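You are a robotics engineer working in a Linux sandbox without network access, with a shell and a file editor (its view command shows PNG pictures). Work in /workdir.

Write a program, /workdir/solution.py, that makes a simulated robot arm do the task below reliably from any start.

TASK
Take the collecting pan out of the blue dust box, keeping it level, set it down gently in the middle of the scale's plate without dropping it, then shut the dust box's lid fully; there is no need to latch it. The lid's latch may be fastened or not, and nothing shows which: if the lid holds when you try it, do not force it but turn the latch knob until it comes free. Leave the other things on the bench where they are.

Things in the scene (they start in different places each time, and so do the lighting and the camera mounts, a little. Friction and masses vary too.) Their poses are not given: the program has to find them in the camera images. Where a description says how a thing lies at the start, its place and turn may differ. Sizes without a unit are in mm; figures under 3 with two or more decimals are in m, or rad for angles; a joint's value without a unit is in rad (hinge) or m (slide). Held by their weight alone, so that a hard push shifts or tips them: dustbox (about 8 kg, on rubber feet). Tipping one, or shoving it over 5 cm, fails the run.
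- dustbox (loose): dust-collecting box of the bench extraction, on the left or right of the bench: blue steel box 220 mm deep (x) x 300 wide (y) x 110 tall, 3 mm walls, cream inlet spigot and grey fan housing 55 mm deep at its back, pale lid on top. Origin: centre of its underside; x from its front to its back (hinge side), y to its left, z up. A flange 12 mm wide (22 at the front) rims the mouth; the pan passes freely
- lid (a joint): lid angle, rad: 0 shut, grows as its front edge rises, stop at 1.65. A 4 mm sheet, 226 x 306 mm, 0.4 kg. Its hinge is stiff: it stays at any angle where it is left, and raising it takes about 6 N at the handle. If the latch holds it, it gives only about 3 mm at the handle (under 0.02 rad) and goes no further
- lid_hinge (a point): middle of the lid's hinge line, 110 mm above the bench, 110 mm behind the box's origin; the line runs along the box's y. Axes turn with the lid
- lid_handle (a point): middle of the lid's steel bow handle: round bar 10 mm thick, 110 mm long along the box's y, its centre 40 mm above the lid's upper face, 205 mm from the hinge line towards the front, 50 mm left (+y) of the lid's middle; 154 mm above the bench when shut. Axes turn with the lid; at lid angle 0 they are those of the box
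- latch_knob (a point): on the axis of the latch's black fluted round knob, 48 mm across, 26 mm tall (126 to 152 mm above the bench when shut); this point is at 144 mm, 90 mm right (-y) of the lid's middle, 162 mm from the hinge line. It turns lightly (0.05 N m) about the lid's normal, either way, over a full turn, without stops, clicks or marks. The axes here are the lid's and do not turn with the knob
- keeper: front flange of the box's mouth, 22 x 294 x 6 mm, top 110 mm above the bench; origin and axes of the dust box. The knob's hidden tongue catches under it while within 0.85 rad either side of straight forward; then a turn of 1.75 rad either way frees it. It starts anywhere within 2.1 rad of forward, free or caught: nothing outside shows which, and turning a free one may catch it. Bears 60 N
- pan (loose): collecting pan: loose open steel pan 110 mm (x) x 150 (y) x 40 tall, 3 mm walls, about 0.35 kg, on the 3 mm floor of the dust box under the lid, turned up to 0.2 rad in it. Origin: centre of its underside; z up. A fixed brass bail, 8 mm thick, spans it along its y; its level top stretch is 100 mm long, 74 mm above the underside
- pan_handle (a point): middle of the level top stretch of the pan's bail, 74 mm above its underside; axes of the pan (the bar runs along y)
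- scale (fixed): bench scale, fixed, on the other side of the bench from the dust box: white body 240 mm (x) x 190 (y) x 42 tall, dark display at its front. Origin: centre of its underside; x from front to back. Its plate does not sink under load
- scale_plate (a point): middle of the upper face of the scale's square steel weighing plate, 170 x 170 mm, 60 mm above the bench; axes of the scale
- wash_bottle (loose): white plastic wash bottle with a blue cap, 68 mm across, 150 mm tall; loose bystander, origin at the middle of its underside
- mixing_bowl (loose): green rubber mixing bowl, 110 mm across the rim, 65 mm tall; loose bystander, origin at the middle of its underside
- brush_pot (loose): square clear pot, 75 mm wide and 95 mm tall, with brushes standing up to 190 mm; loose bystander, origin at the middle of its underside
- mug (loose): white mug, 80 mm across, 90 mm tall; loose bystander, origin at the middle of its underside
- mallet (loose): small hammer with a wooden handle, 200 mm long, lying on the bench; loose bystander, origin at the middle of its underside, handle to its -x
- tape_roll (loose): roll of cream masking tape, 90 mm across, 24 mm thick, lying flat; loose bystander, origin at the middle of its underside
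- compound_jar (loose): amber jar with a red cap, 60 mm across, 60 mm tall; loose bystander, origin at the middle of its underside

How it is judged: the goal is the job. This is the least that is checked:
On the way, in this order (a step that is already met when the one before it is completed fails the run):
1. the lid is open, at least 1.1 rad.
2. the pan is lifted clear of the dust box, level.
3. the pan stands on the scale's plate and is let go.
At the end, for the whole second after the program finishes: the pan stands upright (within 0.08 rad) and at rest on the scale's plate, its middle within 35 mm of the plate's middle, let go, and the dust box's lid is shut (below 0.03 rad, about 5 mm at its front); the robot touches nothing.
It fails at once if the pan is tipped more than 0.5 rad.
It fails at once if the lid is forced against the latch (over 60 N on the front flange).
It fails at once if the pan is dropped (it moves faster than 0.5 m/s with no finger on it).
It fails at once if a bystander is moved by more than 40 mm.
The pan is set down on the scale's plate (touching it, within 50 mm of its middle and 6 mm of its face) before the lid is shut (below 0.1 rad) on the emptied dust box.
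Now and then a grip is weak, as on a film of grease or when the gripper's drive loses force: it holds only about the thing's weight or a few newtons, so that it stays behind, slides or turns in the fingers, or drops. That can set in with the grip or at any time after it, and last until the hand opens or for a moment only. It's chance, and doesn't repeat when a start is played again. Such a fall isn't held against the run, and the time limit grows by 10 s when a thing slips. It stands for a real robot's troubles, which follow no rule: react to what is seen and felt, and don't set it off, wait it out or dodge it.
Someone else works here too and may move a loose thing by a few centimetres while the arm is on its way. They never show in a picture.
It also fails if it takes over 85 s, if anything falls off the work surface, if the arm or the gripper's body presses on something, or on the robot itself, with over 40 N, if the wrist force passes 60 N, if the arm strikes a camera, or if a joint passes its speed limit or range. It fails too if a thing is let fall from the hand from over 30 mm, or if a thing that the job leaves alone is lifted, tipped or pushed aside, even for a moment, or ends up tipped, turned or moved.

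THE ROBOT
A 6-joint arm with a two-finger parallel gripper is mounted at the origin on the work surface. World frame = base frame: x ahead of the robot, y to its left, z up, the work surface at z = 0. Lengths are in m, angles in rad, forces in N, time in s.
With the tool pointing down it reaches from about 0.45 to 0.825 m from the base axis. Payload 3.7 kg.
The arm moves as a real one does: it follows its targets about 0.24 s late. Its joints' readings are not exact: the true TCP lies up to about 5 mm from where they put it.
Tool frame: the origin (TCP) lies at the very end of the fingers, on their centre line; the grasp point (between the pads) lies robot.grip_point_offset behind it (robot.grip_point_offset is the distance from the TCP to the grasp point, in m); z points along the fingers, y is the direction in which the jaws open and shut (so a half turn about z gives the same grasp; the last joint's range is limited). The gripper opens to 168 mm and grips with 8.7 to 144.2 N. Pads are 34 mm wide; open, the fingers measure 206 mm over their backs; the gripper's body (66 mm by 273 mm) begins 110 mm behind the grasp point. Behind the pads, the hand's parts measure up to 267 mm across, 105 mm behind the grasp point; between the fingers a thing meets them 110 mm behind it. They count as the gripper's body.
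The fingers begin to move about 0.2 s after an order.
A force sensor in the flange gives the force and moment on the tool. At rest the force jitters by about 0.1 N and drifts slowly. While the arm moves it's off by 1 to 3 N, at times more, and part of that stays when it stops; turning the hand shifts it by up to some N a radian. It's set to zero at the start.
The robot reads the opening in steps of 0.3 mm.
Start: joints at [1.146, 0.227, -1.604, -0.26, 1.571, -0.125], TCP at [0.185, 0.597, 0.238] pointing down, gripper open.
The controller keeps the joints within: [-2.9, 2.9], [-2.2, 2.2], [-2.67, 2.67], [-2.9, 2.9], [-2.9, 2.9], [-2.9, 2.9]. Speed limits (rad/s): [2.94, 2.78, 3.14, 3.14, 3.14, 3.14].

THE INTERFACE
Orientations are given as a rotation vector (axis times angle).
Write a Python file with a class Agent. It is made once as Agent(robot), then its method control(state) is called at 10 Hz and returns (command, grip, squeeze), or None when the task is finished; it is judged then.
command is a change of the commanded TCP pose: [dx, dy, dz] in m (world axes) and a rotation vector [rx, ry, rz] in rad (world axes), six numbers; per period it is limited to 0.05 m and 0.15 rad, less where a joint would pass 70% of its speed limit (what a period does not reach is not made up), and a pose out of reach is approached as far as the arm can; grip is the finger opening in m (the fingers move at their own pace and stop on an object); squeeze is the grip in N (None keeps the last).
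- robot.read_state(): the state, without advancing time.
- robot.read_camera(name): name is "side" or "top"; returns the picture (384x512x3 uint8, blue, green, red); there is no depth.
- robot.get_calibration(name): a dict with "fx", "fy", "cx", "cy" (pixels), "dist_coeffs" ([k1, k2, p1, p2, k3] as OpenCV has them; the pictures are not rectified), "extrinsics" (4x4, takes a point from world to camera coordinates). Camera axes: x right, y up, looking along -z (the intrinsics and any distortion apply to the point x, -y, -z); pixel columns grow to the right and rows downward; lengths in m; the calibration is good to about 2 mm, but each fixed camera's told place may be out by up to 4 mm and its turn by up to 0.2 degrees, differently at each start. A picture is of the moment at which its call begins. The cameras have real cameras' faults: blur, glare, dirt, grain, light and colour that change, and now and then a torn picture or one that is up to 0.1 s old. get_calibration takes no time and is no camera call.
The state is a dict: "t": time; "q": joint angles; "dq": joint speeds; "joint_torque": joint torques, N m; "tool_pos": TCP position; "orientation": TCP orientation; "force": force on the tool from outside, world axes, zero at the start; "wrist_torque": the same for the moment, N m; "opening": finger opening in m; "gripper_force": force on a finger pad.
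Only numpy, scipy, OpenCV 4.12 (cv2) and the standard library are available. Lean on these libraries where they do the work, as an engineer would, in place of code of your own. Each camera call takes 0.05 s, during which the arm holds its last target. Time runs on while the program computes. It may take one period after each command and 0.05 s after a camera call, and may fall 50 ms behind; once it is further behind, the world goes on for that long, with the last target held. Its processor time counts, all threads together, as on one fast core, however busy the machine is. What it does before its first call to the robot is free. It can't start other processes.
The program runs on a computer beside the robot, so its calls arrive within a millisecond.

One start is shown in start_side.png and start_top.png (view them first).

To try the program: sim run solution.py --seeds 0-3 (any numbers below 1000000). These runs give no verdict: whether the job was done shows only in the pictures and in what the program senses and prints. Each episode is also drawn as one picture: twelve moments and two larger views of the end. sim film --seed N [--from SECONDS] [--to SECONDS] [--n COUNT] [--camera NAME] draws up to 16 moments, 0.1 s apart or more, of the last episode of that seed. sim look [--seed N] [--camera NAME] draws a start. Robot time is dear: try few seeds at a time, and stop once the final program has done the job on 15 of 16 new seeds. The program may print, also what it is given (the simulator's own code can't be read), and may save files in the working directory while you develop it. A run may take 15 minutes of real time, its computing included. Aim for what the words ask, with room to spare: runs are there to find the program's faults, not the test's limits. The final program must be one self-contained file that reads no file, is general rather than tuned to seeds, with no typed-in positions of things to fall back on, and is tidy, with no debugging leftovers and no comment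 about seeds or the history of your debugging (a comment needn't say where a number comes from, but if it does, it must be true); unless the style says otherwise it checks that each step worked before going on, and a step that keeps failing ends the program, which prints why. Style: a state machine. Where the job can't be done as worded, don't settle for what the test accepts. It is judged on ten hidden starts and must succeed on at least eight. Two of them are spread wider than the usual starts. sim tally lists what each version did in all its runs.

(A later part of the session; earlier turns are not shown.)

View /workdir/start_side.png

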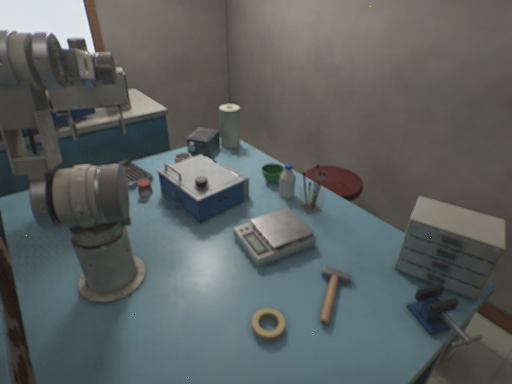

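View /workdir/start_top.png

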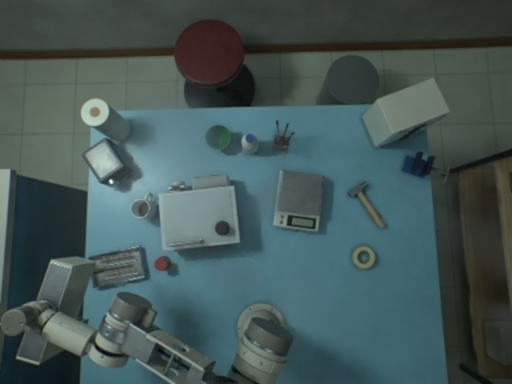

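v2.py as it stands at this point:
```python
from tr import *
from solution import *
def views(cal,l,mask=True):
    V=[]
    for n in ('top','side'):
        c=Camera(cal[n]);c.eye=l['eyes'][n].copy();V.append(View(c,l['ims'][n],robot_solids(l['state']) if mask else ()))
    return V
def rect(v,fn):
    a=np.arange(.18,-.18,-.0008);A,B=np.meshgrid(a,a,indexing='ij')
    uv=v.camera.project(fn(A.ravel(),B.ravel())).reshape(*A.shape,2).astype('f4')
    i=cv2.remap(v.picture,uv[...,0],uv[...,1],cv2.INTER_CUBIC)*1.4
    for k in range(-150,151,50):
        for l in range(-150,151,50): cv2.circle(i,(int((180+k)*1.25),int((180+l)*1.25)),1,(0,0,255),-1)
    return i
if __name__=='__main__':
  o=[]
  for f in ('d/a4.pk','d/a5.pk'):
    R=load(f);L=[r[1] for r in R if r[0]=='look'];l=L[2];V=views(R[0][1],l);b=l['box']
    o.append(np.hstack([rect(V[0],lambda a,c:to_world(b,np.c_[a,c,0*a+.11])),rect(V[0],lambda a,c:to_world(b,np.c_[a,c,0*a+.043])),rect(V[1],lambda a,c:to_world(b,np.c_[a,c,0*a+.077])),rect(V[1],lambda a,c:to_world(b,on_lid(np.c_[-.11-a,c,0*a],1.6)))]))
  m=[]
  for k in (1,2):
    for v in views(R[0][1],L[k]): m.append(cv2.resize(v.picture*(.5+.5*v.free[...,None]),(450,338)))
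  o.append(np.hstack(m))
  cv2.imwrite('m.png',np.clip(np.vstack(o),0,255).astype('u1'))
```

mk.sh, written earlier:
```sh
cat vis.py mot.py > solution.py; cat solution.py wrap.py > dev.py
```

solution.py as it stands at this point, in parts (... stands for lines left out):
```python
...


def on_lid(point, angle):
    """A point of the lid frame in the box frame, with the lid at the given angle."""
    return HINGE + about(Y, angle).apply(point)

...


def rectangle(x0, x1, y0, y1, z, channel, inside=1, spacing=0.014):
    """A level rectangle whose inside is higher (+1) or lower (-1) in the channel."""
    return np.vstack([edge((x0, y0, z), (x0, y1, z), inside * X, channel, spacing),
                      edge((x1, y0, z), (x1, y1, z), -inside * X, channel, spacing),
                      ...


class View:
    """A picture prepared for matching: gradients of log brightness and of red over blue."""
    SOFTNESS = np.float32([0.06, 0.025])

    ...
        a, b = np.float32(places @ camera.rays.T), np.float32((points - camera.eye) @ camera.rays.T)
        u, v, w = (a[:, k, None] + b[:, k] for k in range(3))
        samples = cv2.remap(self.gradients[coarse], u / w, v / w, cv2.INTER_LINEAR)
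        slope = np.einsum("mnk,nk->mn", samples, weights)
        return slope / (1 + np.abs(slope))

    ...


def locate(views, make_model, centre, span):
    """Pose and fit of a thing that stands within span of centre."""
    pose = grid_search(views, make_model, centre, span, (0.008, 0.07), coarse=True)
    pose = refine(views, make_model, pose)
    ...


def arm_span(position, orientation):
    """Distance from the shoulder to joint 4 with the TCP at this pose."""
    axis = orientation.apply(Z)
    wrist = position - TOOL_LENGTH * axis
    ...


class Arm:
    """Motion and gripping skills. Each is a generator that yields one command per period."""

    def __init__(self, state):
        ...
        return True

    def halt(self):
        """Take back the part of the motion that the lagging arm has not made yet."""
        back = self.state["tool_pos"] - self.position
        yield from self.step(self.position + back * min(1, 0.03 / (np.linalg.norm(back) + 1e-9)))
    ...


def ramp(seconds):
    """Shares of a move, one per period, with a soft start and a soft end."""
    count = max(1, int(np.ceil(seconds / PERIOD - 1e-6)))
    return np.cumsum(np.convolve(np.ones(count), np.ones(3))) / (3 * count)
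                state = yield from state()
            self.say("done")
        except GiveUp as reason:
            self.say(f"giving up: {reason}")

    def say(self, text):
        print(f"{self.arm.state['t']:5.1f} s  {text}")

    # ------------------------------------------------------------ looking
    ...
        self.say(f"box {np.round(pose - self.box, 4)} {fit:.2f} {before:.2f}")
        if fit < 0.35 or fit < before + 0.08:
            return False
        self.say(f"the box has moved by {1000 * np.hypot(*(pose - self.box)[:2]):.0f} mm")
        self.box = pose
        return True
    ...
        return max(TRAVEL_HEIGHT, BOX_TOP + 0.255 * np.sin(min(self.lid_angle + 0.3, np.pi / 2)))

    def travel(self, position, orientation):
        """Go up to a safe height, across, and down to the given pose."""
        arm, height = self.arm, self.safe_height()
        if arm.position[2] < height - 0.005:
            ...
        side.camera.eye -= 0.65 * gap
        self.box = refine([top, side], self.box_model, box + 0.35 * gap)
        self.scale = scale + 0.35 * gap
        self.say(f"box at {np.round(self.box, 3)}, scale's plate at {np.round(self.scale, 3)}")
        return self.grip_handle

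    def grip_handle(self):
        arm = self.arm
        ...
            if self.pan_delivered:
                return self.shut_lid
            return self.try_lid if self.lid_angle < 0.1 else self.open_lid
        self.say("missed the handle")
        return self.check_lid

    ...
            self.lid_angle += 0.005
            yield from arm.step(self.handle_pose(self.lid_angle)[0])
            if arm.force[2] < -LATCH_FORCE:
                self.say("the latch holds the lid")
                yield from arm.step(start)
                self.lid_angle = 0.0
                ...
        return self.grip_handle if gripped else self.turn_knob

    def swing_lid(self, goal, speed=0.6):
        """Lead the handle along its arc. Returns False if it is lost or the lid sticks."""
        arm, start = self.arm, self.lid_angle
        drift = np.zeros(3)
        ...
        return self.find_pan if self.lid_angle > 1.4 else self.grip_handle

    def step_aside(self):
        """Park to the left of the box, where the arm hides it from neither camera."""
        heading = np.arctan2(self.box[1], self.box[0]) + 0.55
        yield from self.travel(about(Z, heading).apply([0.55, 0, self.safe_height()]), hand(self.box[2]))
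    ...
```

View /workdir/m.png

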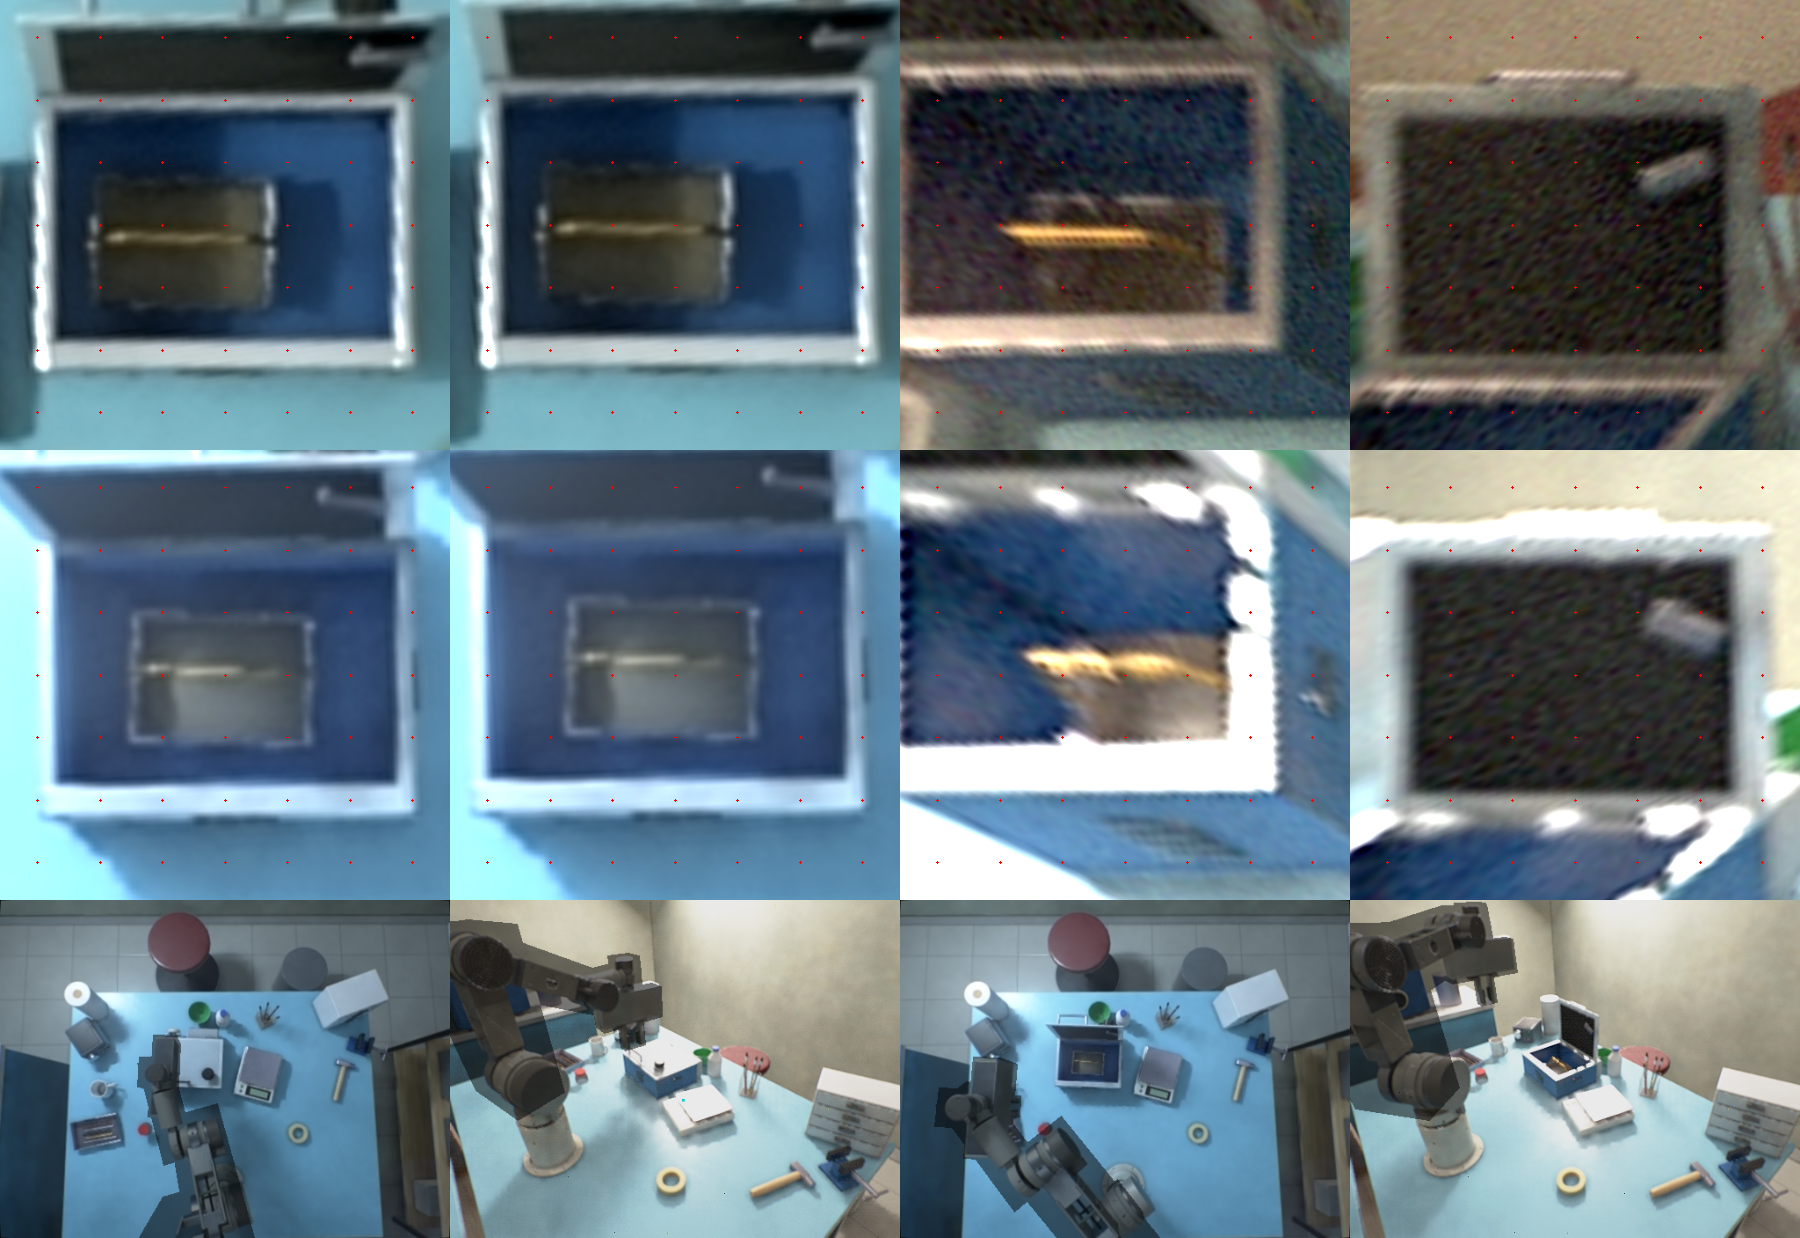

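```bash
cd /workdir; rm vis.py mot.py; echo 'cat solution.py wrap.py > dev.py' > mk.sh; cat > solution.py <<'E'
"""Move the collecting pan from the dust box to the scale, then shut the box's lid.

Things are found by fitting edge models to the pictures of both cameras. Contacts are
made slowly and watched with the force sensor. The job itself is a state machine:

    survey -> grip_handle -> try_lid (-> turn_knob -> grip_handle) -> open_lid -> check_open
           -> find_pan -> grip_pan -> carry_pan -> set_pan_down -> check_pan
           -> grip_handle -> shut_lid -> check_shut

A state whose check fails hands over to an earlier one; one that keeps failing ends the job.
"""
import copy
from collections import Counter
from functools import partial

import cv2
import numpy as np
from scipy.spatial.transform import Rotation

cv2.setNumThreads(1)

# ---------------------------------------------------------------- the things (m, rad)
BOX_HALF, BOX_TOP, BOX_FLOOR = np.array([0.110, 0.150, 0.0]), 0.110, 0.003
HINGE = np.array([0.110, 0.0, 0.110])          # box frame
LID_LENGTH, LID_HALF_WIDTH = 0.223, 0.153      # from the hinge line; to each side
HANDLE = np.array([-0.205, 0.050, 0.044])      # lid frame (origin on the hinge line)
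KNOB = np.array([-0.162, -0.090, 0.034])       # lid frame
HANDLE_WIDTH, KNOB_WIDTH, BAIL_WIDTH = 0.010, 0.048, 0.008
PAN_HALF, PAN_TOP, BAIL_HEIGHT = np.array([0.055, 0.075, 0.0]), 0.040, 0.074
PLATE_HALF, PLATE_TOP = 0.085, 0.060

X, Y, Z = np.eye(3)
CORNERS = np.array([[i, j, k] for i in (-1, 1) for j in (-1, 1) for k in (-1, 1)])


def about(axis, angle):
    return Rotation.from_rotvec(axis * angle)


def unit(vector):
    return vector / np.linalg.norm(vector)


def to_world(pose, point):
    """A point given in the frame of a thing that stands at pose = (x, y, yaw)."""
    return about(Z, pose[2]).apply(point) + [pose[0], pose[1], 0.0]


def to_local(pose, point):
    return about(Z, -pose[2]).apply(point - np.array([pose[0], pose[1], 0.0]))


def from_lid(point, angle):
    """A point of the lid frame in the box frame, with the lid at the given angle."""
    return HINGE + about(Y, angle).apply(point)


def to_lid(point, angle):
    return about(Y, -angle).apply(point - HINGE)


# ---------------------------------------------------------------- edge models
# A model is an array with one row per edge sample: point, tangent, the direction in which
# the picture's value rises, and the channel in which it does so. Models depend on the eye,
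# the camera's place in the thing's own frame.
BRIGHT, WARM = 0, 1


def edge(a, b, rising, channel, spacing=0.014):
    a, b = np.array(a, float), np.array(b, float)
    count = max(2, round(np.linalg.norm(b - a) / spacing))
    points = a + np.outer((np.arange(count) + 0.5) / count, b - a)
    return np.hstack([points, np.tile([*(b - a), *rising, channel], (count, 1))])


def rectangle(x0, x1, y0, y1, z, channel, inside):
    """A level rectangle whose inside is higher (+1) or lower (-1) in the channel."""
    return np.vstack([edge((x0, y0, z), (x0, y1, z), inside * X, channel),
                      edge((x1, y0, z), (x1, y1, z), -inside * X, channel),
                      edge((x0, y0, z), (x1, y0, z), inside * Y, channel),
                      edge((x0, y1, z), (x1, y1, z), -inside * Y, channel)])


def sides(half):
    """Outward direction, middle and half length (as a vector) of a footprint's four sides."""
    return [(out, out * half, along * half) for out, along in ((X, Y), (-X, Y), (Y, X), (-Y, X))]


LID_SHEET = rectangle(-LID_LENGTH, 0.003, -LID_HALF_WIDTH, LID_HALF_WIDTH, 0.002, WARM, 1)
LID_LINING = rectangle(-0.200, -0.008, -0.131, 0.131, -0.001, BRIGHT, -1)
BOX_MOUTH = rectangle(-0.087, 0.094, -0.135, 0.135, BOX_TOP - 0.001, BRIGHT, -1)


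def lid_model(eye):
    """From above the pale sheet and the black knob; from below the dark lining."""
    if eye[2] < 0:
        return LID_LINING.copy()
    a = np.linspace(0, 2 * np.pi, 20, endpoint=False)
    out = np.c_[np.cos(a), np.sin(a), 0 * a]
    top, skirt = KNOB + 0.024 * out + 0.008 * Z, KNOB + 0.028 * out - 0.028 * Z
    far = out @ (eye - KNOB) < -0.11 * eye[2]
    knob = np.c_[np.where(far[:, None], top, skirt), np.cross(Z, out), out, 0 * a + BRIGHT]
    return np.vstack([LID_SHEET, knob])


def box_model(eye, angle):
    """The lid, the mouth where the lid does not hide it, and the blue walls facing the eye."""
    lid_eye = to_lid(eye, angle)
    lid = lid_model(lid_eye)
    lid[:, :9] = about(Y, angle).apply(lid[:, :9].reshape(-1, 3)).reshape(-1, 9)
    lid[:, :3] += HINGE
    mouth = to_lid(BOX_MOUTH[:, :3], angle)
    crossing = mouth + (lid_eye - mouth) * mouth[:, 2:] / (mouth[:, 2:] - lid_eye[2])
    covered = ((lid_eye[2] > 0) & (crossing[:, 0] > -LID_LENGTH - 0.006)
               & (np.abs(crossing[:, 1]) < LID_HALF_WIDTH + 0.006))
    rows = [lid, BOX_MOUTH[~covered]]
    for out, middle, reach in sides(BOX_HALF):
        if out @ unit(eye - middle) > 0.3:
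            rim = middle + (BOX_TOP - 0.002) * Z
            rows += [edge(middle - reach, middle + reach, -Z, WARM),
                     edge(rim - reach, rim + reach, Z, BRIGHT)]
    return np.vstack(rows)


def scale_model(eye):
    """Plate, front of the body and display; the origin is under the middle of the plate."""
    plate = rectangle(-PLATE_HALF, PLATE_HALF, -PLATE_HALF, PLATE_HALF, PLATE_TOP, WARM, 1)
    return np.vstack([plate[plate[:, 6] <= 0],      # its front edge has no bench beside it
                      edge((-0.148, -0.09, 0.04), (-0.148, 0.09, 0.04), X, WARM),
                      rectangle(-0.139, -0.094, -0.081, 0.037, 0.043, BRIGHT, -1),
                      rectangle(-0.131, -0.102, -0.068, 0.019, 0.043, BRIGHT, 1)])


def pan_model(eye, floor):
    """The pan's outline and both flanks of its brass bail, with its underside at floor."""
    rows = []
    for out, middle, reach in sides(PAN_HALF):
        facing = out @ unit(eye - middle) > 0.1
        middle = middle + (floor + (0.0 if facing else PAN_TOP)) * Z
        rows.append(edge(middle - reach, middle + reach, -out, WARM, 0.01))
    bail = (floor + BAIL_HEIGHT) * Z
    across = unit(np.cross(Y, eye - bail))
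    for out in (across, -across):
        flank = bail + 0.0045 * out
        rows += [edge(flank - 0.05 * Y, flank + 0.05 * Y, -out, channel, 0.01)
                 for channel in (BRIGHT, WARM)]
    return np.vstack(rows)


def near_walls(box, eye):
    """Corner points of the box's walls (with their flange) that stand between it and the eye."""
    return [to_world(box, middle - 0.009 * out + BOX_TOP / 2 * Z
                     + CORNERS * (reach + 0.014 * np.abs(out) + BOX_TOP / 2 * Z))
            for out, middle, reach in sides(BOX_HALF) if out @ (to_local(box, eye) - middle) > 0]


# ---------------------------------------------------------------- vision
class Camera:
    def __init__(self, calibration):
        c = calibration
        matrix = np.array([[c["fx"], 0, c["cx"]], [0, c["fy"], c["cy"]], [0, 0, 1]])
        extrinsics = np.asarray(c["extrinsics"])
        self.eye = np.linalg.inv(extrinsics)[:3, 3]
        self.rays = matrix @ np.diag([1, -1, -1]) @ extrinsics[:3, :3]
        self.undistortion = cv2.initUndistortRectifyMap(
            matrix, np.asarray(c["dist_coeffs"], float), None, matrix, (512, 384), cv2.CV_32FC1)

    def project(self, points):
        """Pixels in the undistorted picture."""
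        h = (points - self.eye) @ self.rays.T
        return h[..., :2] / h[..., 2:]


class View:
    """A picture prepared for matching: gradients of log brightness and of red over blue."""
    HALF_FIT_SLOPES = (0.06, 0.025)     # per pixel, for BRIGHT and WARM

    def __init__(self, camera, frames):
        self.camera = camera
        picture = np.float32(np.sort(frames, axis=0)[len(frames) // 2])
        self.picture = cv2.remap(picture, *camera.undistortion, cv2.INTER_LINEAR)
        self.free = np.ones(picture.shape[:2], np.uint8)
        blue, green, red = cv2.split(np.log(self.picture + 12))
        channels = ((blue + green + red) / 3, red - blue)
        self.gradients = {
            coarse: cv2.merge([cv2.Sobel(cv2.GaussianBlur(channel, (0, 0), blur), -1, dx, 1 - dx,
                                         scale=1 / (8 * slope))
                               for channel, slope in zip(channels, self.HALF_FIT_SLOPES)
                               for dx in (1, 0)])
            for coarse, blur in ((True, 1.6), (False, 0.7))}

    def without(self, solids):
        """This view with the given convex solids blanked out."""
        view = copy.copy(self)
        view.free = self.free.copy()
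        for solid in solids:
            cv2.fillConvexPoly(view.free, cv2.convexHull(np.int32(self.camera.project(solid))), 0)
        view.gradients = {key: cv2.copyTo(planes, view.free) for key, planes in self.gradients.items()}
        return view

    def fits(self, model, places, yaw, coarse=False):
        """Summed fit of the edge samples (-1..1 each), for each place (x, y) of the model."""
        camera, turn = self.camera, about(Z, yaw)
        points, tangents, rising = (turn.apply(model[:, k:k + 3]) for k in (0, 3, 6))
        places = np.c_[places, np.zeros(len(places))]
        middle = points + places.mean(axis=0)
        pixel = camera.project(middle)
        along = camera.project(middle + 0.01 * tangents) - pixel
        normal = along[:, ::-1] * [1, -1] / np.linalg.norm(along, axis=1, keepdims=True)
        uphill = camera.project(middle + 0.001 * rising) - pixel
        normal *= np.sign(np.sum(normal * uphill, axis=1, keepdims=True))
        weights = np.float32(np.c_[normal * (model[:, 9:] == BRIGHT), normal * (model[:, 9:] == WARM)])
        a, b = np.float32(places @ camera.rays.T), np.float32((points - camera.eye) @ camera.rays.T)
        u, v, w = (a[:, k, None] + b[:, k] for k in range(3))
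        samples = cv2.remap(self.gradients[coarse], u / w, v / w, cv2.INTER_LINEAR)
        slope = np.einsum("mnk,nk->mn", samples, weights)
        return np.sum(slope / (1 + np.abs(slope)), axis=1)

    def count_visible(self, model, pose):
        u, v = np.int32(self.camera.project(to_world(pose, model[:, :3]))).T
        rows, columns = self.free.shape
        return int(self.free[np.clip(v, 0, rows - 1), np.clip(u, 0, columns - 1)].sum())


def match(views, make_model, pose, coarse=False):
    """Mean fit of the model's edge samples that are not hidden."""
    total, count = 0.0, 0
    for view in views:
        model = make_model(to_local(pose, view.camera.eye))
        total += view.fits(model, [pose[:2]], pose[2], coarse)[0]
        count += view.count_visible(model, pose)
    return total / max(count, 30)


def grid_search(views, make_model, centre, span, step, coarse=False):
    """The best pose within centre +- span (x, y, yaw), in steps of (length, angle)."""
    xs, ys, yaws = (c + s * np.arange(-round(r / s), round(r / s) + 1)
                    for c, r, s in zip(centre, span, (step[0], step[0], step[1])))
    places = np.stack(np.meshgrid(xs, ys), axis=-1).reshape(-1, 2)
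    models = [make_model(to_local(centre, view.camera.eye)) for view in views]
    scores = np.array([sum(view.fits(model, places, yaw, coarse) for view, model in zip(views, models))
                       for yaw in yaws])
    i, j = np.unravel_index(scores.argmax(), scores.shape)
    return np.array([*places[j], yaws[i]])


def refine(views, make_model, pose):
    pose = grid_search(views, make_model, pose, (0.012, 0.012, 0.08), (0.002, 0.02))
    return grid_search(views, make_model, pose, (0.002, 0.002, 0.015), (0.0005, 0.005))


def locate(views, make_model, centre, span, step=0.008):
    """Pose and fit of a thing that stands within span of centre."""
    pose = grid_search(views, make_model, centre, span, (step, 0.07), coarse=True)
    pose = refine(views, make_model, pose)
    return pose, match(views, make_model, pose)


def measure_lid(views, box):
    """Angle and fit of the lid."""
    def fit(angle, coarse):
        return match(views, partial(box_model, angle=angle), box, coarse)

    rough = max(np.arange(0, 1.66, 0.05), key=partial(fit, coarse=True))
    angle = max(np.arange(max(rough - 0.05, 0), rough + 0.055, 0.01), key=partial(fit, coarse=False))
    return angle, fit(angle, False)


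# ---------------------------------------------------------------- the arm
# Link sizes, fitted to the robot's own joint and TCP readings.
SHOULDER_HEIGHT, UPPER_ARM, FOREARM = 0.3096, 0.3346, 0.3257
WRIST_LINK, WRIST_SIDE, TOOL_LENGTH = 0.2302, 0.078, 0.3134
SPAN_MIN, SPAN_MAX = 0.165, 0.640       # shoulder to joint 4, clear of the elbow's limits
BODY_HALF, BODY_START = np.array([0.033, 0.137, 0.0]), 0.1165     # gripper's body, tool frame
POINTING_DOWN = Rotation.from_matrix([[0, 1, 0], [1, 0, 0], [0, 0, -1]])
PERIOD = 0.1


def arm_span(position, orientation):
    """Distance from the shoulder to joint 4 with the TCP at this pose."""
    axis = orientation.apply(Z)
    wrist = position - TOOL_LENGTH * axis
    heading = np.arctan2(wrist[1], wrist[0]) - np.arcsin(WRIST_SIDE / np.hypot(*wrist[:2]))
    wrist, axis = about(Z, -heading).apply([wrist, axis])
    pitch = np.arctan2(axis[0], -axis[2])
    return np.hypot(wrist[0] - WRIST_LINK * np.cos(pitch),
                    wrist[2] - WRIST_LINK * np.sin(pitch) - SHOULDER_HEIGHT)


def robot_solids(state):
    """Corner points of blocks that enclose the fingers, the hand and the arm's links."""
    q, tool = state["q"], Rotation.from_rotvec(state["orientation"])
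    parts = [(0.06, (0.022, state["opening"] / 2 + 0.026, 0.064)),
             (0.18, (0.039, 0.142, 0.068)),
             (0.31, (0.045, 0.045, 0.075))]
    solids = [state["tool_pos"] + tool.apply(CORNERS * half - back * Z) for back, half in parts]
    joint, pitch = SHOULDER_HEIGHT * Z, 0.0
    for turn, length, side, half in ((q[1], UPPER_ARM, 0.1, (0.08, 0.13)),
                                     (-q[2], FOREARM, 0.0, (0.065, 0.08)),
                                     (q[3], WRIST_LINK, WRIST_SIDE, (0.045, 0.045))):
        pitch += turn
        link = about(Y, pitch)
        block = CORNERS * [*half, length / 2 + half[0]] + [0, side, length / 2]
        solids.append(about(Z, q[0]).apply(joint + link.apply(block)))
        joint = joint + link.apply(length * Z)
    return solids


def ramp(seconds):
    """Shares of a move, one per period, with a soft start and a soft end."""
    count = max(1, int(np.ceil(seconds / PERIOD)))
    return np.cumsum(np.convolve(np.ones(count), np.ones(2))) / (2 * count)


def arc_about_base(start, end, height):
    """Level waypoints from above start to above end that keep their distance from the base."""
    polar = [(np.hypot(p[0], p[1]), np.arctan2(p[1], p[0])) for p in (start, end)]
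    return [np.array([r * np.cos(a), r * np.sin(a), height]) for r, a in np.linspace(*polar, 8)]


class Arm:
    """Motion and gripping skills. Each is a generator that yields one command per period."""

    def __init__(self, state):
        self.state = state
        self.position = np.array(state["tool_pos"])                     # as commanded
        self.orientation = Rotation.from_rotvec(state["orientation"])
        self.grip, self.squeeze = state["opening"], 10.0
        self.force_zero = np.zeros(3)

    @property
    def force(self):
        return self.state["force"] - self.force_zero

    def zero_force(self):
        self.force_zero = np.array(self.state["force"])

    def holds(self, width):
        return abs(self.state["opening"] - width) < max(0.004, 0.12 * width)

    def hand(self, yaw, tilt=0.0):
        """Orientation with the jaws along yaw and the wrist swung back by tilt: of the two
        such grasps the one that keeps the last joint on the side where it is."""
        orientation = about(Z, yaw) * about(Y, -tilt) * POINTING_DOWN
        return orientation if self.state["q"][5] < 0 else orientation * about(Z, np.pi)

    def step(self, position, orientation=None):
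        orientation = self.orientation if orientation is None else orientation
        command = np.r_[position - self.position, (orientation * self.orientation.inv()).as_rotvec()]
        self.position, self.orientation = np.array(position), orientation
        yield command, self.grip, self.squeeze

    def wait(self, seconds):
        for _ in range(round(seconds / PERIOD)):
            yield from self.step(self.position)

    def settle(self, tolerance=0.003):
        """In free air, wait for the arm to catch up; make good what it has left undone."""
        for _ in range(2):
            for _ in range(12):
                actual = Rotation.from_rotvec(self.state["orientation"])
                if (np.linalg.norm(self.state["tool_pos"] - self.position) < tolerance
                        and (actual * self.orientation.inv()).magnitude() < 10 * tolerance):
                    return
                yield from self.wait(PERIOD)
            goal = self.position, self.orientation
            self.position, self.orientation = np.array(self.state["tool_pos"]), actual
            yield from self.move([goal[0]], goal[1], speed=0.08)
        raise GiveUp(f"the arm does not reach {np.round(self.position, 3)}")

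    def move(self, waypoints, orientation=None, speed=0.3, stop=None):
        """Move through the waypoints. If stop() becomes true, halt and return False."""
        path, facing = np.array([self.position, *waypoints]), self.orientation
        lengths = np.r_[0, np.cumsum(np.linalg.norm(np.diff(path, axis=0), axis=1) + 1e-9)]
        turn = np.zeros(3) if orientation is None else (orientation * facing.inv()).as_rotvec()
        for share in ramp(max(lengths[-1] / speed, np.linalg.norm(turn) / 1.1)):
            if stop and stop():
                yield from self.halt()
                return False
            position = np.array([np.interp(share * lengths[-1], lengths, c) for c in path.T])
            yield from self.step(position, Rotation.from_rotvec(share * turn) * facing)
        return True

    def halt(self):
        """Take back the part of the motion that the lagging arm has not made yet."""
        here = np.array(self.state["tool_pos"])
        while np.linalg.norm(here - self.position) > 0.03:
            yield from self.step(self.position + 0.03 * unit(here - self.position))
        yield from self.step(here)

    def feel_towards(self, position, speed=0.03, limit=7.0):
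        """A move that ends early, returning False, if the hand runs into something."""
        def bumped():
            return np.linalg.norm(self.force) > limit

        self.zero_force()
        if not (yield from self.move([position], speed=speed, stop=bumped)):
            return False
        for _ in range(3):
            yield from self.wait(PERIOD)
            if bumped():
                yield from self.halt()
                return False
        return True

    def give_way(self, axis, off_centre=0.0):
        """A small shift along the axis that relieves the force on the hand. The arm is stiff
        and lags, so the gain is low; a known offset in the jaws is taken out faster."""
        push = self.force @ axis
        if abs(push) < 3.0:
            return np.zeros(3)
        return axis * np.sign(push) * min(0.001, 1.2e-5 * abs(push) + 0.2 * max(off_centre, 0.0))

    def grasp(self, width, squeeze):
        """Close lightly, centre the hand on the thing, then tighten. Returns whether it is held."""
        self.zero_force()
        self.grip, self.squeeze = 0.0, 10.0
        jaws, before, steady = self.orientation.apply(Y), self.state["opening"], 0
        for _ in range(22):
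            opening = self.state["opening"]
            stalled = before - opening < 0.003
            steady = steady + 1 if stalled and self.holds(width) and abs(self.force @ jaws) < 7.0 else 0
            if steady >= 2 or opening < width / 2:
                break
            before = opening
            yield from self.step(self.position + stalled * self.give_way(jaws, (opening - width) / 2))
        self.squeeze = squeeze
        yield from self.wait(0.2)
        return self.holds(width)

    def let_go(self, width, distance):
        """Open the jaws to width and draw the fingers back along their length."""
        self.grip = width
        for _ in range(12):
            yield from self.wait(PERIOD)
            if abs(self.state["opening"] - width) < 0.005:
                break
        yield from self.move([self.position - distance * self.orientation.apply(Z)], speed=0.15)


# ---------------------------------------------------------------- the job
LID_OPEN = 1.60                 # past upright, to make room for the gripper's body
LID_CLEARANCE = 0.026           # between that body and the lid, whose tongue sticks out
OVER_SHUT_LID, OVER_OPEN_LID = 0.19, 0.375      # TCP heights for crossing the box
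LATCH_FORCE = 15.0              # a free lid rises with about 6 N
SHUT_FORCE = 14.0
KNOB_TURN = 2.1                 # 1.75 frees the latch
LID_SQUEEZE, KNOB_SQUEEZE, PAN_SQUEEZE = 20.0, 12.0, 40.0
BAR_DEPTH = 0.004               # a bar is taken this much deeper than the grasp point
GOOD_FIT, GOOD_PAN_FIT = 0.38, 0.25
MAX_VISITS = {"grip_handle": 9}                 # it is used up to three times without a fault
USUAL_MAX_VISITS = 4


class GiveUp(Exception):
    """The job cannot go on; the argument says why."""


class Agent:
    """Each state is a generator method that yields commands and returns the next state."""

    def __init__(self, robot):
        self.robot = robot
        self.cameras = {name: Camera(robot.get_calibration(name)) for name in ("top", "side")}
        self.arm = Arm(robot.read_state())
        self.bar_to_tcp = robot.grip_point_offset + BAR_DEPTH
        self.box = self.scale = self.pan = None     # poses (x, y, yaw) as seen
        self.felt_offset = np.zeros(3)              # from where things are seen to where they are felt
        self.lid_angle = 0.0
        self.pan_floor = BOX_FLOOR                  # height of the pan's underside
        self.pan_delivered = False
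        self.machine = self.run()

    def control(self, state):
        self.arm.state = state
        return next(self.machine, None)

    def run(self):
        state, visits = self.survey, Counter()
        try:
            while state is not None:
                name = state.__name__
                visits[name] += 1
                if visits[name] > MAX_VISITS.get(name, USUAL_MAX_VISITS):
                    raise GiveUp(f"{name} has been tried {visits[name] - 1} times without success")
                self.say(name)
                state = yield from state()
            self.say("done: the pan is on the scale and the lid is shut")
        except GiveUp as reason:
            self.say(f"giving up: {reason}")

    def say(self, text):
        print(f"{self.arm.state['t']:5.1f} s  {text}")

    # ------------------------------------------------------------ looking
    def look(self, frames=1):
        """The top and the side view, with the robot blanked out."""
        robot = robot_solids(self.arm.state)
        return [View(camera, [self.robot.read_camera(name) for _ in range(frames)]).without(robot)
                for name, camera in self.cameras.items()]

    def box_has_moved(self, views):
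        """Look for the box about its known pose and take the new one if it fits clearly better."""
        model = partial(box_model, angle=self.lid_angle)
        pose, fit = locate(views, model, self.box, (0.064, 0.064, 0.21))
        self.say(f"box {np.round(pose - self.box, 4)} {fit:.2f} {match(views, model, self.box):.2f}") #DBG
        if fit < max(GOOD_FIT, match(views, model, self.box) + 0.1):
            return False
        self.say(f"the box has moved by {1000 * np.hypot(*(pose - self.box)[:2]):.0f} mm")
        self.box = pose
        return True

    def see_lid(self, views):
        """Update the lid's angle. Where picture and hand agree, the hand knows it better."""
        self.box_has_moved(views)
        angle, fit = measure_lid(views, self.box)
        self.say(f"lid {angle:.2f} {fit:.2f}") #DBG
        if fit > GOOD_FIT and abs(angle - self.lid_angle) > 0.045:
            self.say(f"the lid stands at {angle:.2f} rad")
            self.lid_angle = angle
        return fit > GOOD_FIT

    def see_pan(self, views, centre, span, floor):
        """Pose and fit of the pan, searched about centre with its underside at floor."""
        if floor < PLATE_TOP and np.all(np.abs(to_local(self.box, np.r_[centre[:2], 0])) <= BOX_HALF):
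            views = [view.without(near_walls(self.box, view.camera.eye)) for view in views]
        pose, fit = locate(views, partial(pan_model, floor=floor), centre, span, step=0.006)
        self.say(f"pan {np.round(pose, 4)} {floor} {fit:.2f} in box {np.round(to_local(self.box, np.r_[pose[:2], 0]), 3)}") #DBG
        return pose, fit

    def pan_has_moved(self, views):
        pose, fit = self.see_pan(views, self.pan, (0.054, 0.054, 0.28), self.pan_floor)
        shift = np.hypot(*(pose - self.pan)[:2])
        if fit < GOOD_PAN_FIT or (shift < 0.008 and abs(pose[2] - self.pan[2]) < 0.12):
            return False
        self.say(f"the pan has moved by {1000 * shift:.0f} mm")
        self.pan = pose
        return True

    def pan_is_on_plate(self, views):
        pose, fit = self.see_pan(views, self.scale, (0.06, 0.06, 0.5), PLATE_TOP)
        return fit > GOOD_PAN_FIT and np.hypot(*(pose - self.scale)[:2]) < 0.022

    # ------------------------------------------------------------ geometry
    def at_lid(self, point, angle):
        return to_world(self.box, from_lid(point, angle)) + self.felt_offset

    def opening_direction(self):
        """The direction in which the handle moves when the lid rises."""
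        return unit(self.at_lid(HANDLE, self.lid_angle + 0.01) - self.at_lid(HANDLE, self.lid_angle))

    def handle_tilt(self, angle):
        """The least tilt at which the arm reaches over the handle."""
        above = self.at_lid(HANDLE, angle) + 0.055 * Z
        for tilt in np.arange(0, 0.3, 0.02):
            if arm_span(above, self.arm.hand(self.box[2], tilt)) < SPAN_MAX:
                break
        return tilt

    def handle_pose(self, angle, tilt):
        orientation = self.arm.hand(self.box[2], tilt)
        return self.at_lid(HANDLE, angle) + self.bar_to_tcp * orientation.apply(Z), orientation

    def bail_pose(self, pan, floor, tilt):
        orientation = self.arm.hand(pan[2], tilt)
        bail = to_world(pan, (floor + BAIL_HEIGHT) * Z) + self.felt_offset
        return bail + self.bar_to_tcp * orientation.apply(Z), orientation

    def bail_tilt(self):
        """The least tilt that keeps the gripper's wide body off the open lid, down at the pan
        and on the way up from it."""
        for tilt in np.arange(0, 0.62, 0.02):
            position, orientation = self.bail_pose(self.pan, self.pan_floor, tilt)
            body = position - self.felt_offset + orientation.apply(CORNERS * BODY_HALF - BODY_START * Z)
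            body = to_lid(to_local(self.box, np.vstack([body, body + 0.1 * Z])), self.lid_angle)
            beside = np.abs(body[:, 1]).min() > LID_HALF_WIDTH + LID_CLEARANCE
            if beside or body[:, 2].max() < -LID_CLEARANCE:
                break
        return tilt

    def carry_path(self, goal):
        """Waypoints up out of the box, sideways past the open lid, and down to goal."""
        arm = self.arm
        start, end = to_local(self.box, arm.position), to_local(self.box, goal)
        past_lid = np.array([min(start[0], end[0]), np.sign(end[1]) * min(abs(end[1]), 0.27), 0.0])
        level = np.array([arm.position, to_world(self.box, past_lid), goal]) * [1, 1, 0]
        for height in np.arange(BOX_TOP + BAIL_HEIGHT + 0.025, 0.3, 0.01):
            if min(arm_span(point + height * Z, arm.orientation)
                   for point in np.linspace(level[0], level[1], 6)) > SPAN_MIN + 0.005:
                break
        return [*(level + height * Z), goal]

    # ------------------------------------------------------------ moving about
    def crossing_height(self):
        return OVER_SHUT_LID if self.lid_angle < 0.1 else OVER_OPEN_LID

    def travel(self, position, orientation):
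        """Go up to a safe height, across, and down to the given pose."""
        arm = self.arm
        if np.linalg.norm(position - arm.position) < 0.002:
            yield from arm.move([position], orientation)
        else:
            height = max(self.crossing_height(), arm.position[2], position[2])
            across = arc_about_base(arm.position, position, height)
            stretched = max(arm_span(across[0], arm.orientation), arm_span(across[-1], orientation)) > 0.62
            yield from arm.move(across[:1], speed=0.15 if stretched else 0.3)
            yield from arm.move(across, orientation, speed=0.22 if stretched else 0.35)
            yield from arm.move([position], speed=0.15 if stretched else 0.3)
        yield from arm.settle()

    def step_aside(self):
        """Park to the left of the box, where the arm hides it from neither camera."""
        heading = np.arctan2(self.box[1], self.box[0]) + 0.5
        parking = about(Z, heading).apply([0.56, 0, OVER_OPEN_LID])
        yield from self.travel(parking, self.arm.hand(self.box[2], 0.15))

    def release_handle(self):
        """Little room is left for a finger between the handle and a raised lid."""
        yield from self.arm.let_go(0.022, 0.035 if self.lid_angle < 0.1 else 0.055)

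    def swing_lid(self, goal):
        """Lead the handle along its arc. Returns False if it is lost or the lid sticks."""
        arm, start = self.arm, self.lid_angle
        tilts = [self.handle_tilt(angle) for angle in (start, goal)]
        drift = arm.position - self.handle_pose(start, tilts[0])[0]
        for share in [*ramp(abs(goal - start) / 0.6), 1, 1, 1, 1]:
            self.lid_angle = start + share * (goal - start)
            position, orientation = self.handle_pose(self.lid_angle, np.interp(share, (0, 1), tilts))
            drift += arm.give_way(np.cross(self.opening_direction(), about(Z, self.box[2]).apply(Y)))
            yield from arm.step(position + drift, orientation)
            lost, stuck = not arm.holds(HANDLE_WIDTH), abs(arm.force @ self.opening_direction()) > 25
            if lost or stuck:
                self.say("the handle slipped out" if lost else "the lid sticks")
                yield from arm.halt()
                return False
        return True

    # ------------------------------------------------------------ states
    def survey(self):
        top, side = self.look(frames=3)
        middle, span = (0.58, 0.0, 0.0), (0.2, 0.45, 0.56)      # the bench within the arm's reach
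        shut_box = partial(box_model, angle=0.0)
        box, box_fit = locate([top], shut_box, middle, span)
        scale, scale_fit = locate([top], scale_model, middle, span)
        if min(box_fit, scale_fit) < GOOD_FIT:
            self.say("the box or the scale is not to be seen")
            yield from self.arm.wait(0.3)
            return self.survey
        # The cameras' told places are some mm out: shift both so that they agree on the box.
        gap = (refine([side], shut_box, box) - box) * [1, 1, 0]
        top.camera.eye += 0.35 * gap
        side.camera.eye -= 0.65 * gap
        self.box = refine([top, side], shut_box, box + 0.35 * gap)
        self.scale = scale + 0.35 * gap
        self.say(f"box at {np.round(self.box, 3)}, scale's plate at {np.round(self.scale, 3)}")
        return self.grip_handle

    def grip_handle(self):
        arm, low = self.arm, self.lid_angle < 0.3
        arm.grip = 0.045 if low else 0.024
        position, orientation = self.handle_pose(self.lid_angle, self.handle_tilt(self.lid_angle))
        yield from self.travel(position - (0.033 if low else 0.047) * orientation.apply(Z), orientation)
        if self.box_has_moved(self.look()):
            return self.grip_handle
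        if not ((yield from arm.feel_towards(position)) and (yield from arm.grasp(HANDLE_WIDTH, LID_SQUEEZE))):
            self.say("missed the handle")
            yield from self.release_handle()
            return self.check_shut if self.pan_delivered else self.check_open
        if self.lid_angle < 0.1:
            self.felt_offset += arm.position - position
        self.say(f"offset {np.round(arm.position - position, 4)}") #DBG
        if self.pan_delivered:
            return self.shut_lid
        return self.try_lid if self.lid_angle < 0.1 else self.open_lid

    def try_lid(self):
        """Lift the handle slowly, well past the latch's play, and give up if it holds."""
        arm, start, rest = self.arm, self.arm.position, self.lid_angle
        direction = self.opening_direction()

        def held():
            return -arm.force @ direction > LATCH_FORCE

        if (yield from arm.move([start + 0.012 * direction], speed=0.008, stop=held)):
            self.lid_angle = rest + 0.012 / np.hypot(HANDLE[0], HANDLE[2])
            return self.open_lid
        self.say("the latch holds the lid")
        yield from arm.step(start)
        yield from self.release_handle()
        return self.turn_knob

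    def turn_knob(self):
        arm = self.arm
        arm.grip = KNOB_WIDTH + 0.032
        position = self.at_lid(KNOB, self.lid_angle) - self.robot.grip_point_offset * Z
        orientation = arm.hand(self.box[2])
        yield from self.travel(position + 0.031 * Z, orientation)
        if self.box_has_moved(self.look()):
            return self.turn_knob
        turned = (yield from arm.feel_towards(position)) and (yield from arm.grasp(KNOB_WIDTH, KNOB_SQUEEZE))
        if turned:
            turn = KNOB_TURN * np.sign(arm.state["q"][5])       # towards the middle of the joint's range
            for share in [*ramp(KNOB_TURN / 1.3), 1, 1]:
                jaws = Rotation.from_rotvec(arm.state["orientation"]).apply(Y)
                shift = arm.give_way(jaws, (arm.state["opening"] - KNOB_WIDTH) / 2)
                yield from arm.step(arm.position + shift, about(Z, share * turn) * orientation)
            turned = arm.state["opening"] > KNOB_WIDTH / 2
        yield from arm.let_go(KNOB_WIDTH + 0.022, 0.04)
        if not turned:
            self.say("missed the knob")
        return self.grip_handle if turned else self.turn_knob

    def open_lid(self):
        # A tilted hand brings the finger's back closer to the lid's edge.
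        yield from self.swing_lid(min(LID_OPEN, 1.78 - self.handle_tilt(LID_OPEN)))
        yield from self.release_handle()
        return self.check_open

    def check_open(self):
        yield from self.step_aside()
        if not self.see_lid(self.look()):
            self.say("the lid is not to be seen")
            return self.check_open
        return self.find_pan if self.lid_angle > 1.45 else self.grip_handle

    def find_pan(self):
        """Look in the box at first; after a slip, also about the place where the pan was lost."""
        yield from self.step_aside()
        views = self.look(frames=3)
        places = [(self.box, (0.054, 0.09, 0.49), BOX_FLOOR)]
        if self.pan is not None:
            places += [(self.pan, (0.09, 0.09, 0.77), floor) for floor in (0.0, 0.03, PLATE_TOP, 0.085, BOX_TOP)]
        pose, fit, floor = max(((*self.see_pan(views, *place), place[2]) for place in places),
                               key=lambda found: found[1])
        if fit < GOOD_PAN_FIT:
            self.say("the pan is not to be seen standing upright")
            return self.find_pan
        self.pan, self.pan_floor = pose, floor
        return self.grip_pan

    def grip_pan(self):
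        arm = self.arm
        arm.grip = 0.045
        position, orientation = self.bail_pose(self.pan, self.pan_floor, self.bail_tilt())
        hover = position - 0.034 * orientation.apply(Z)
        over = np.r_[hover[:2], max(0.21, hover[2])]        # the gripper's body is still above the lid
        if np.linalg.norm(over - arm.position) < 0.15:
            yield from arm.move([over], orientation, speed=0.15)
            yield from arm.settle()
        else:
            yield from self.travel(over, orientation)
        views = self.look()
        if any([self.box_has_moved(views), self.pan_has_moved(views)]):
            return self.grip_pan
        arrived = yield from arm.feel_towards(hover, speed=0.12, limit=9.0)
        if arrived and self.pan_has_moved(self.look()):
            yield from arm.move([over], speed=0.2)
            return self.grip_pan
        if arrived and (yield from arm.feel_towards(position)) and (yield from arm.grasp(BAIL_WIDTH, PAN_SQUEEZE)):
            return self.carry_pan
        self.say("missed the bail")
        yield from arm.let_go(0.04, 0.03)
        return self.find_pan

    def pan_under_hand(self):
        """Remember the pan as hanging where the hand really is."""
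        tool = Rotation.from_rotvec(self.arm.state["orientation"])
        bail = self.arm.state["tool_pos"] - self.bar_to_tcp * tool.apply(Z) - self.felt_offset
        jaws = tool.apply(Y)
        self.pan = np.array([*bail[:2], np.arctan(jaws[1] / jaws[0])])

    def lose_pan(self):
        self.say("the pan slipped out")
        self.pan_under_hand()
        self.arm.grip = 0.04
        return self.find_pan

    def carry_pan(self):
        """The hand only turns about the vertical, so the pan stays level."""
        arm = self.arm
        tilt = np.arccos(-arm.orientation.apply(Z)[2])
        goal, orientation = self.bail_pose(self.scale, PLATE_TOP + 0.014, tilt)
        if arm_span(goal, orientation) < SPAN_MIN:
            goal += 0.012 * unit(goal * [1, 1, 0])
        up, *across, down = self.carry_path(goal)

        def lost():
            return not arm.holds(BAIL_WIDTH)

        if not ((yield from arm.move([up], speed=0.15, stop=lost))
                and (yield from arm.move(across, orientation, speed=0.25, stop=lost))
                and (yield from arm.move([down], speed=0.12, stop=lost))):
            return self.lose_pan()
        yield from arm.settle()
        return self.set_pan_down

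    def set_pan_down(self):
        """Lower slowly until the plate carries the pan."""
        arm = self.arm
        arm.zero_force()
        no_contact = yield from arm.move([arm.position - 0.03 * Z], speed=0.012,
                                         stop=lambda: arm.force[2] > 2.5 or not arm.holds(BAIL_WIDTH))
        if not arm.holds(BAIL_WIDTH):
            self.say("the pan slipped out")
        elif no_contact:
            self.say("the plate was not felt")
        self.pan_under_hand()
        yield from arm.let_go(0.04, 0.04)
        return self.check_pan

    def check_pan(self):
        """Seen from above the lid's handle, where the hand has to go next."""
        self.arm.grip = 0.024
        position, orientation = self.handle_pose(self.lid_angle, self.handle_tilt(self.lid_angle))
        yield from self.travel(position - 0.047 * orientation.apply(Z), orientation)
        self.pan_delivered = self.pan_is_on_plate(self.look())
        if not self.pan_delivered:
            yield from self.step_aside()
            self.pan_delivered = self.pan_is_on_plate(self.look(frames=3))
        if self.pan_delivered:
            return self.grip_handle
        self.say("the pan is not in the middle of the plate")
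        return self.find_pan

    def shut_lid(self):
        """Swing the lid nearly shut, then press slowly until it is felt to rest on the box."""
        arm = self.arm
        if self.lid_angle < 0.05 or (yield from self.swing_lid(0.05)):
            down = -self.opening_direction()
            if not (yield from arm.move([arm.position + 0.04 * down], speed=0.01,
                                        stop=lambda: -arm.force @ down > SHUT_FORCE)):
                gap = arm.position[2] - self.handle_pose(0.0, 0.0)[0][2]
                self.lid_angle = max(0.0, gap / -HANDLE[0])
                self.say(f"gap {gap:.4f}") #DBG
        yield from self.release_handle()
        return self.check_shut

    def check_shut(self):
        arm = self.arm
        yield from arm.move([arm.position + 0.03 * Z * (self.lid_angle < 0.1)], speed=0.15)
        yield from arm.settle()
        if not self.see_lid(self.look(frames=3)):
            self.say("the lid is not to be seen")
            yield from self.step_aside()
            return self.check_shut
        return None if self.lid_angle < 0.025 else self.grip_handle
E
cat > v3.py <<'E'
from v2 import *
import solution,time
np.set_printoptions(precision=4,suppress=True)
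def views(cal,l):
    V=[]
    for n in ('top','side'):
        c=Camera(cal[n]);c.eye=l['eyes'][n].copy();V.append(View(c,l['ims'][n]).without(robot_solids(l['state'])))
    return V
if __name__=='__main__':
 for f in ('d/a4.pk','d/a5.pk'):
    R=load(f);L=[r[1] for r in R if r[0]=='look'];b=L[2]['box']
    for l in L[1:5]:
        t=time.time();V=views(R[0][1],l);t1=time.time();a=measure_lid(V,b);t2=time.time()
        p,fit=locate(V,partial(box_model,angle=a[0]),b,(.064,.064,.21));t3=time.time()
        W=[v.without(near_walls(b,v.camera.eye)) for v in V]
        print(np.array(a),p-b,fit,[locate(w,partial(pan_model,floor=.003),b,(.054,.09,.49),.006) for w in (W,W[:1],W[1:])],np.array([t1-t,t2-t1,t3-t2]))
E
python3 v3.py
```

```text
[0.     0.6691] [ 0.0005  0.0005 -0.005 ] 0.66962 [(array([ 0.5842, -0.0309, -0.335 ]), np.float32(0.160085)), (array([ 0.5162, -0.2044,  0.045 ]), np.float32(0.15044913)), (array([ 0.5732, -0.0219, -0.685 ]), np.float32(0.16806154))] [0.1203 0.0748 0.0469]
[1.57  0.731] [-0.003  0.001  0.005] 0.78922087 [(array([ 0.5267, -0.0784, -0.105 ]), np.float32(0.67706925)), (array([ 0.5262, -0.0804, -0.105 ]), np.float32(0.6390296)), (array([ 0.5332, -0.0514, -0.145 ]), np.float32(0.742052))] [0.2875 0.0639 0.0527]
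[1.57   0.7153] [-0.0025  0.001   0.005 ] 0.77802455 [(array([ 0.5282, -0.0769, -0.155 ]), np.float32(0.80291533)), (array([ 0.5282, -0.0769, -0.155 ]), np.float32(0.6451111)), (array([ 0.5322, -0.0519, -0.115 ]), np.float32(0.7618647))] [0.0463 0.0652 0.0515]
[1.57   0.7244] [-0.003  0.001  0.005] 0.78564215 [(array([ 0.5272, -0.0794, -0.135 ]), np.float32(0.6728824)), (array([ 0.5312, -0.0819, -0.075 ]), np.float32(0.6285035)), (array([ 0.5307, -0.0534, -0.06  ]), np.float32(0.723196))] [0.0576 0.0652 0.0493]
[0.     0.6489] [ 0.     -0.0025 -0.005 ] 0.6515776 [(array([ 0.6098,  0.0715, -0.055 ]), np.float32(0.1014826)), (array([ 0.5583,  0.072 , -0.065 ]), np.float32(0.14389637)), (array([0.5883, 0.1515, 0.32  ]), np.float32(0.10027686))] [0.0445 0.0588 0.0433]
[1.59  0.754] [0.0005 0.     0.005 ] 0.7547225 [(array([ 0.5818,  0.1676, -0.085 ]), np.float32(0.6960007)), (array([ 0.5813,  0.1661, -0.09  ]), np.float32(0.6518996)), (array([ 0.5858,  0.19  , -0.07  ]), np.float32(0.82496357))] [0.0583 0.0627 0.0461]
[1.59 0.76] [ 0.0005 -0.0005  0.005 ] 0.7607804 [(array([ 0.5813,  0.1595, -0.075 ]), np.float32(0.6876892)), (array([ 0.5808,  0.16  , -0.065 ]), np.float32(0.61654776)), (array([ 0.5853,  0.19  , -0.065 ]), np.float32(0.82688326))] [0.0317 0.064  0.0499]
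[1.59   0.7528] [0.    0.    0.005] 0.7534803 [(array([ 0.5818,  0.1676, -0.085 ]), np.float32(0.7019376)), (array([ 0.5808,  0.1656, -0.085 ]), np.float32(0.6664908)), (array([ 0.5853,  0.1905, -0.065 ]), np.float32(0.823511))] [0.0564 0.0667 0.0483]
```

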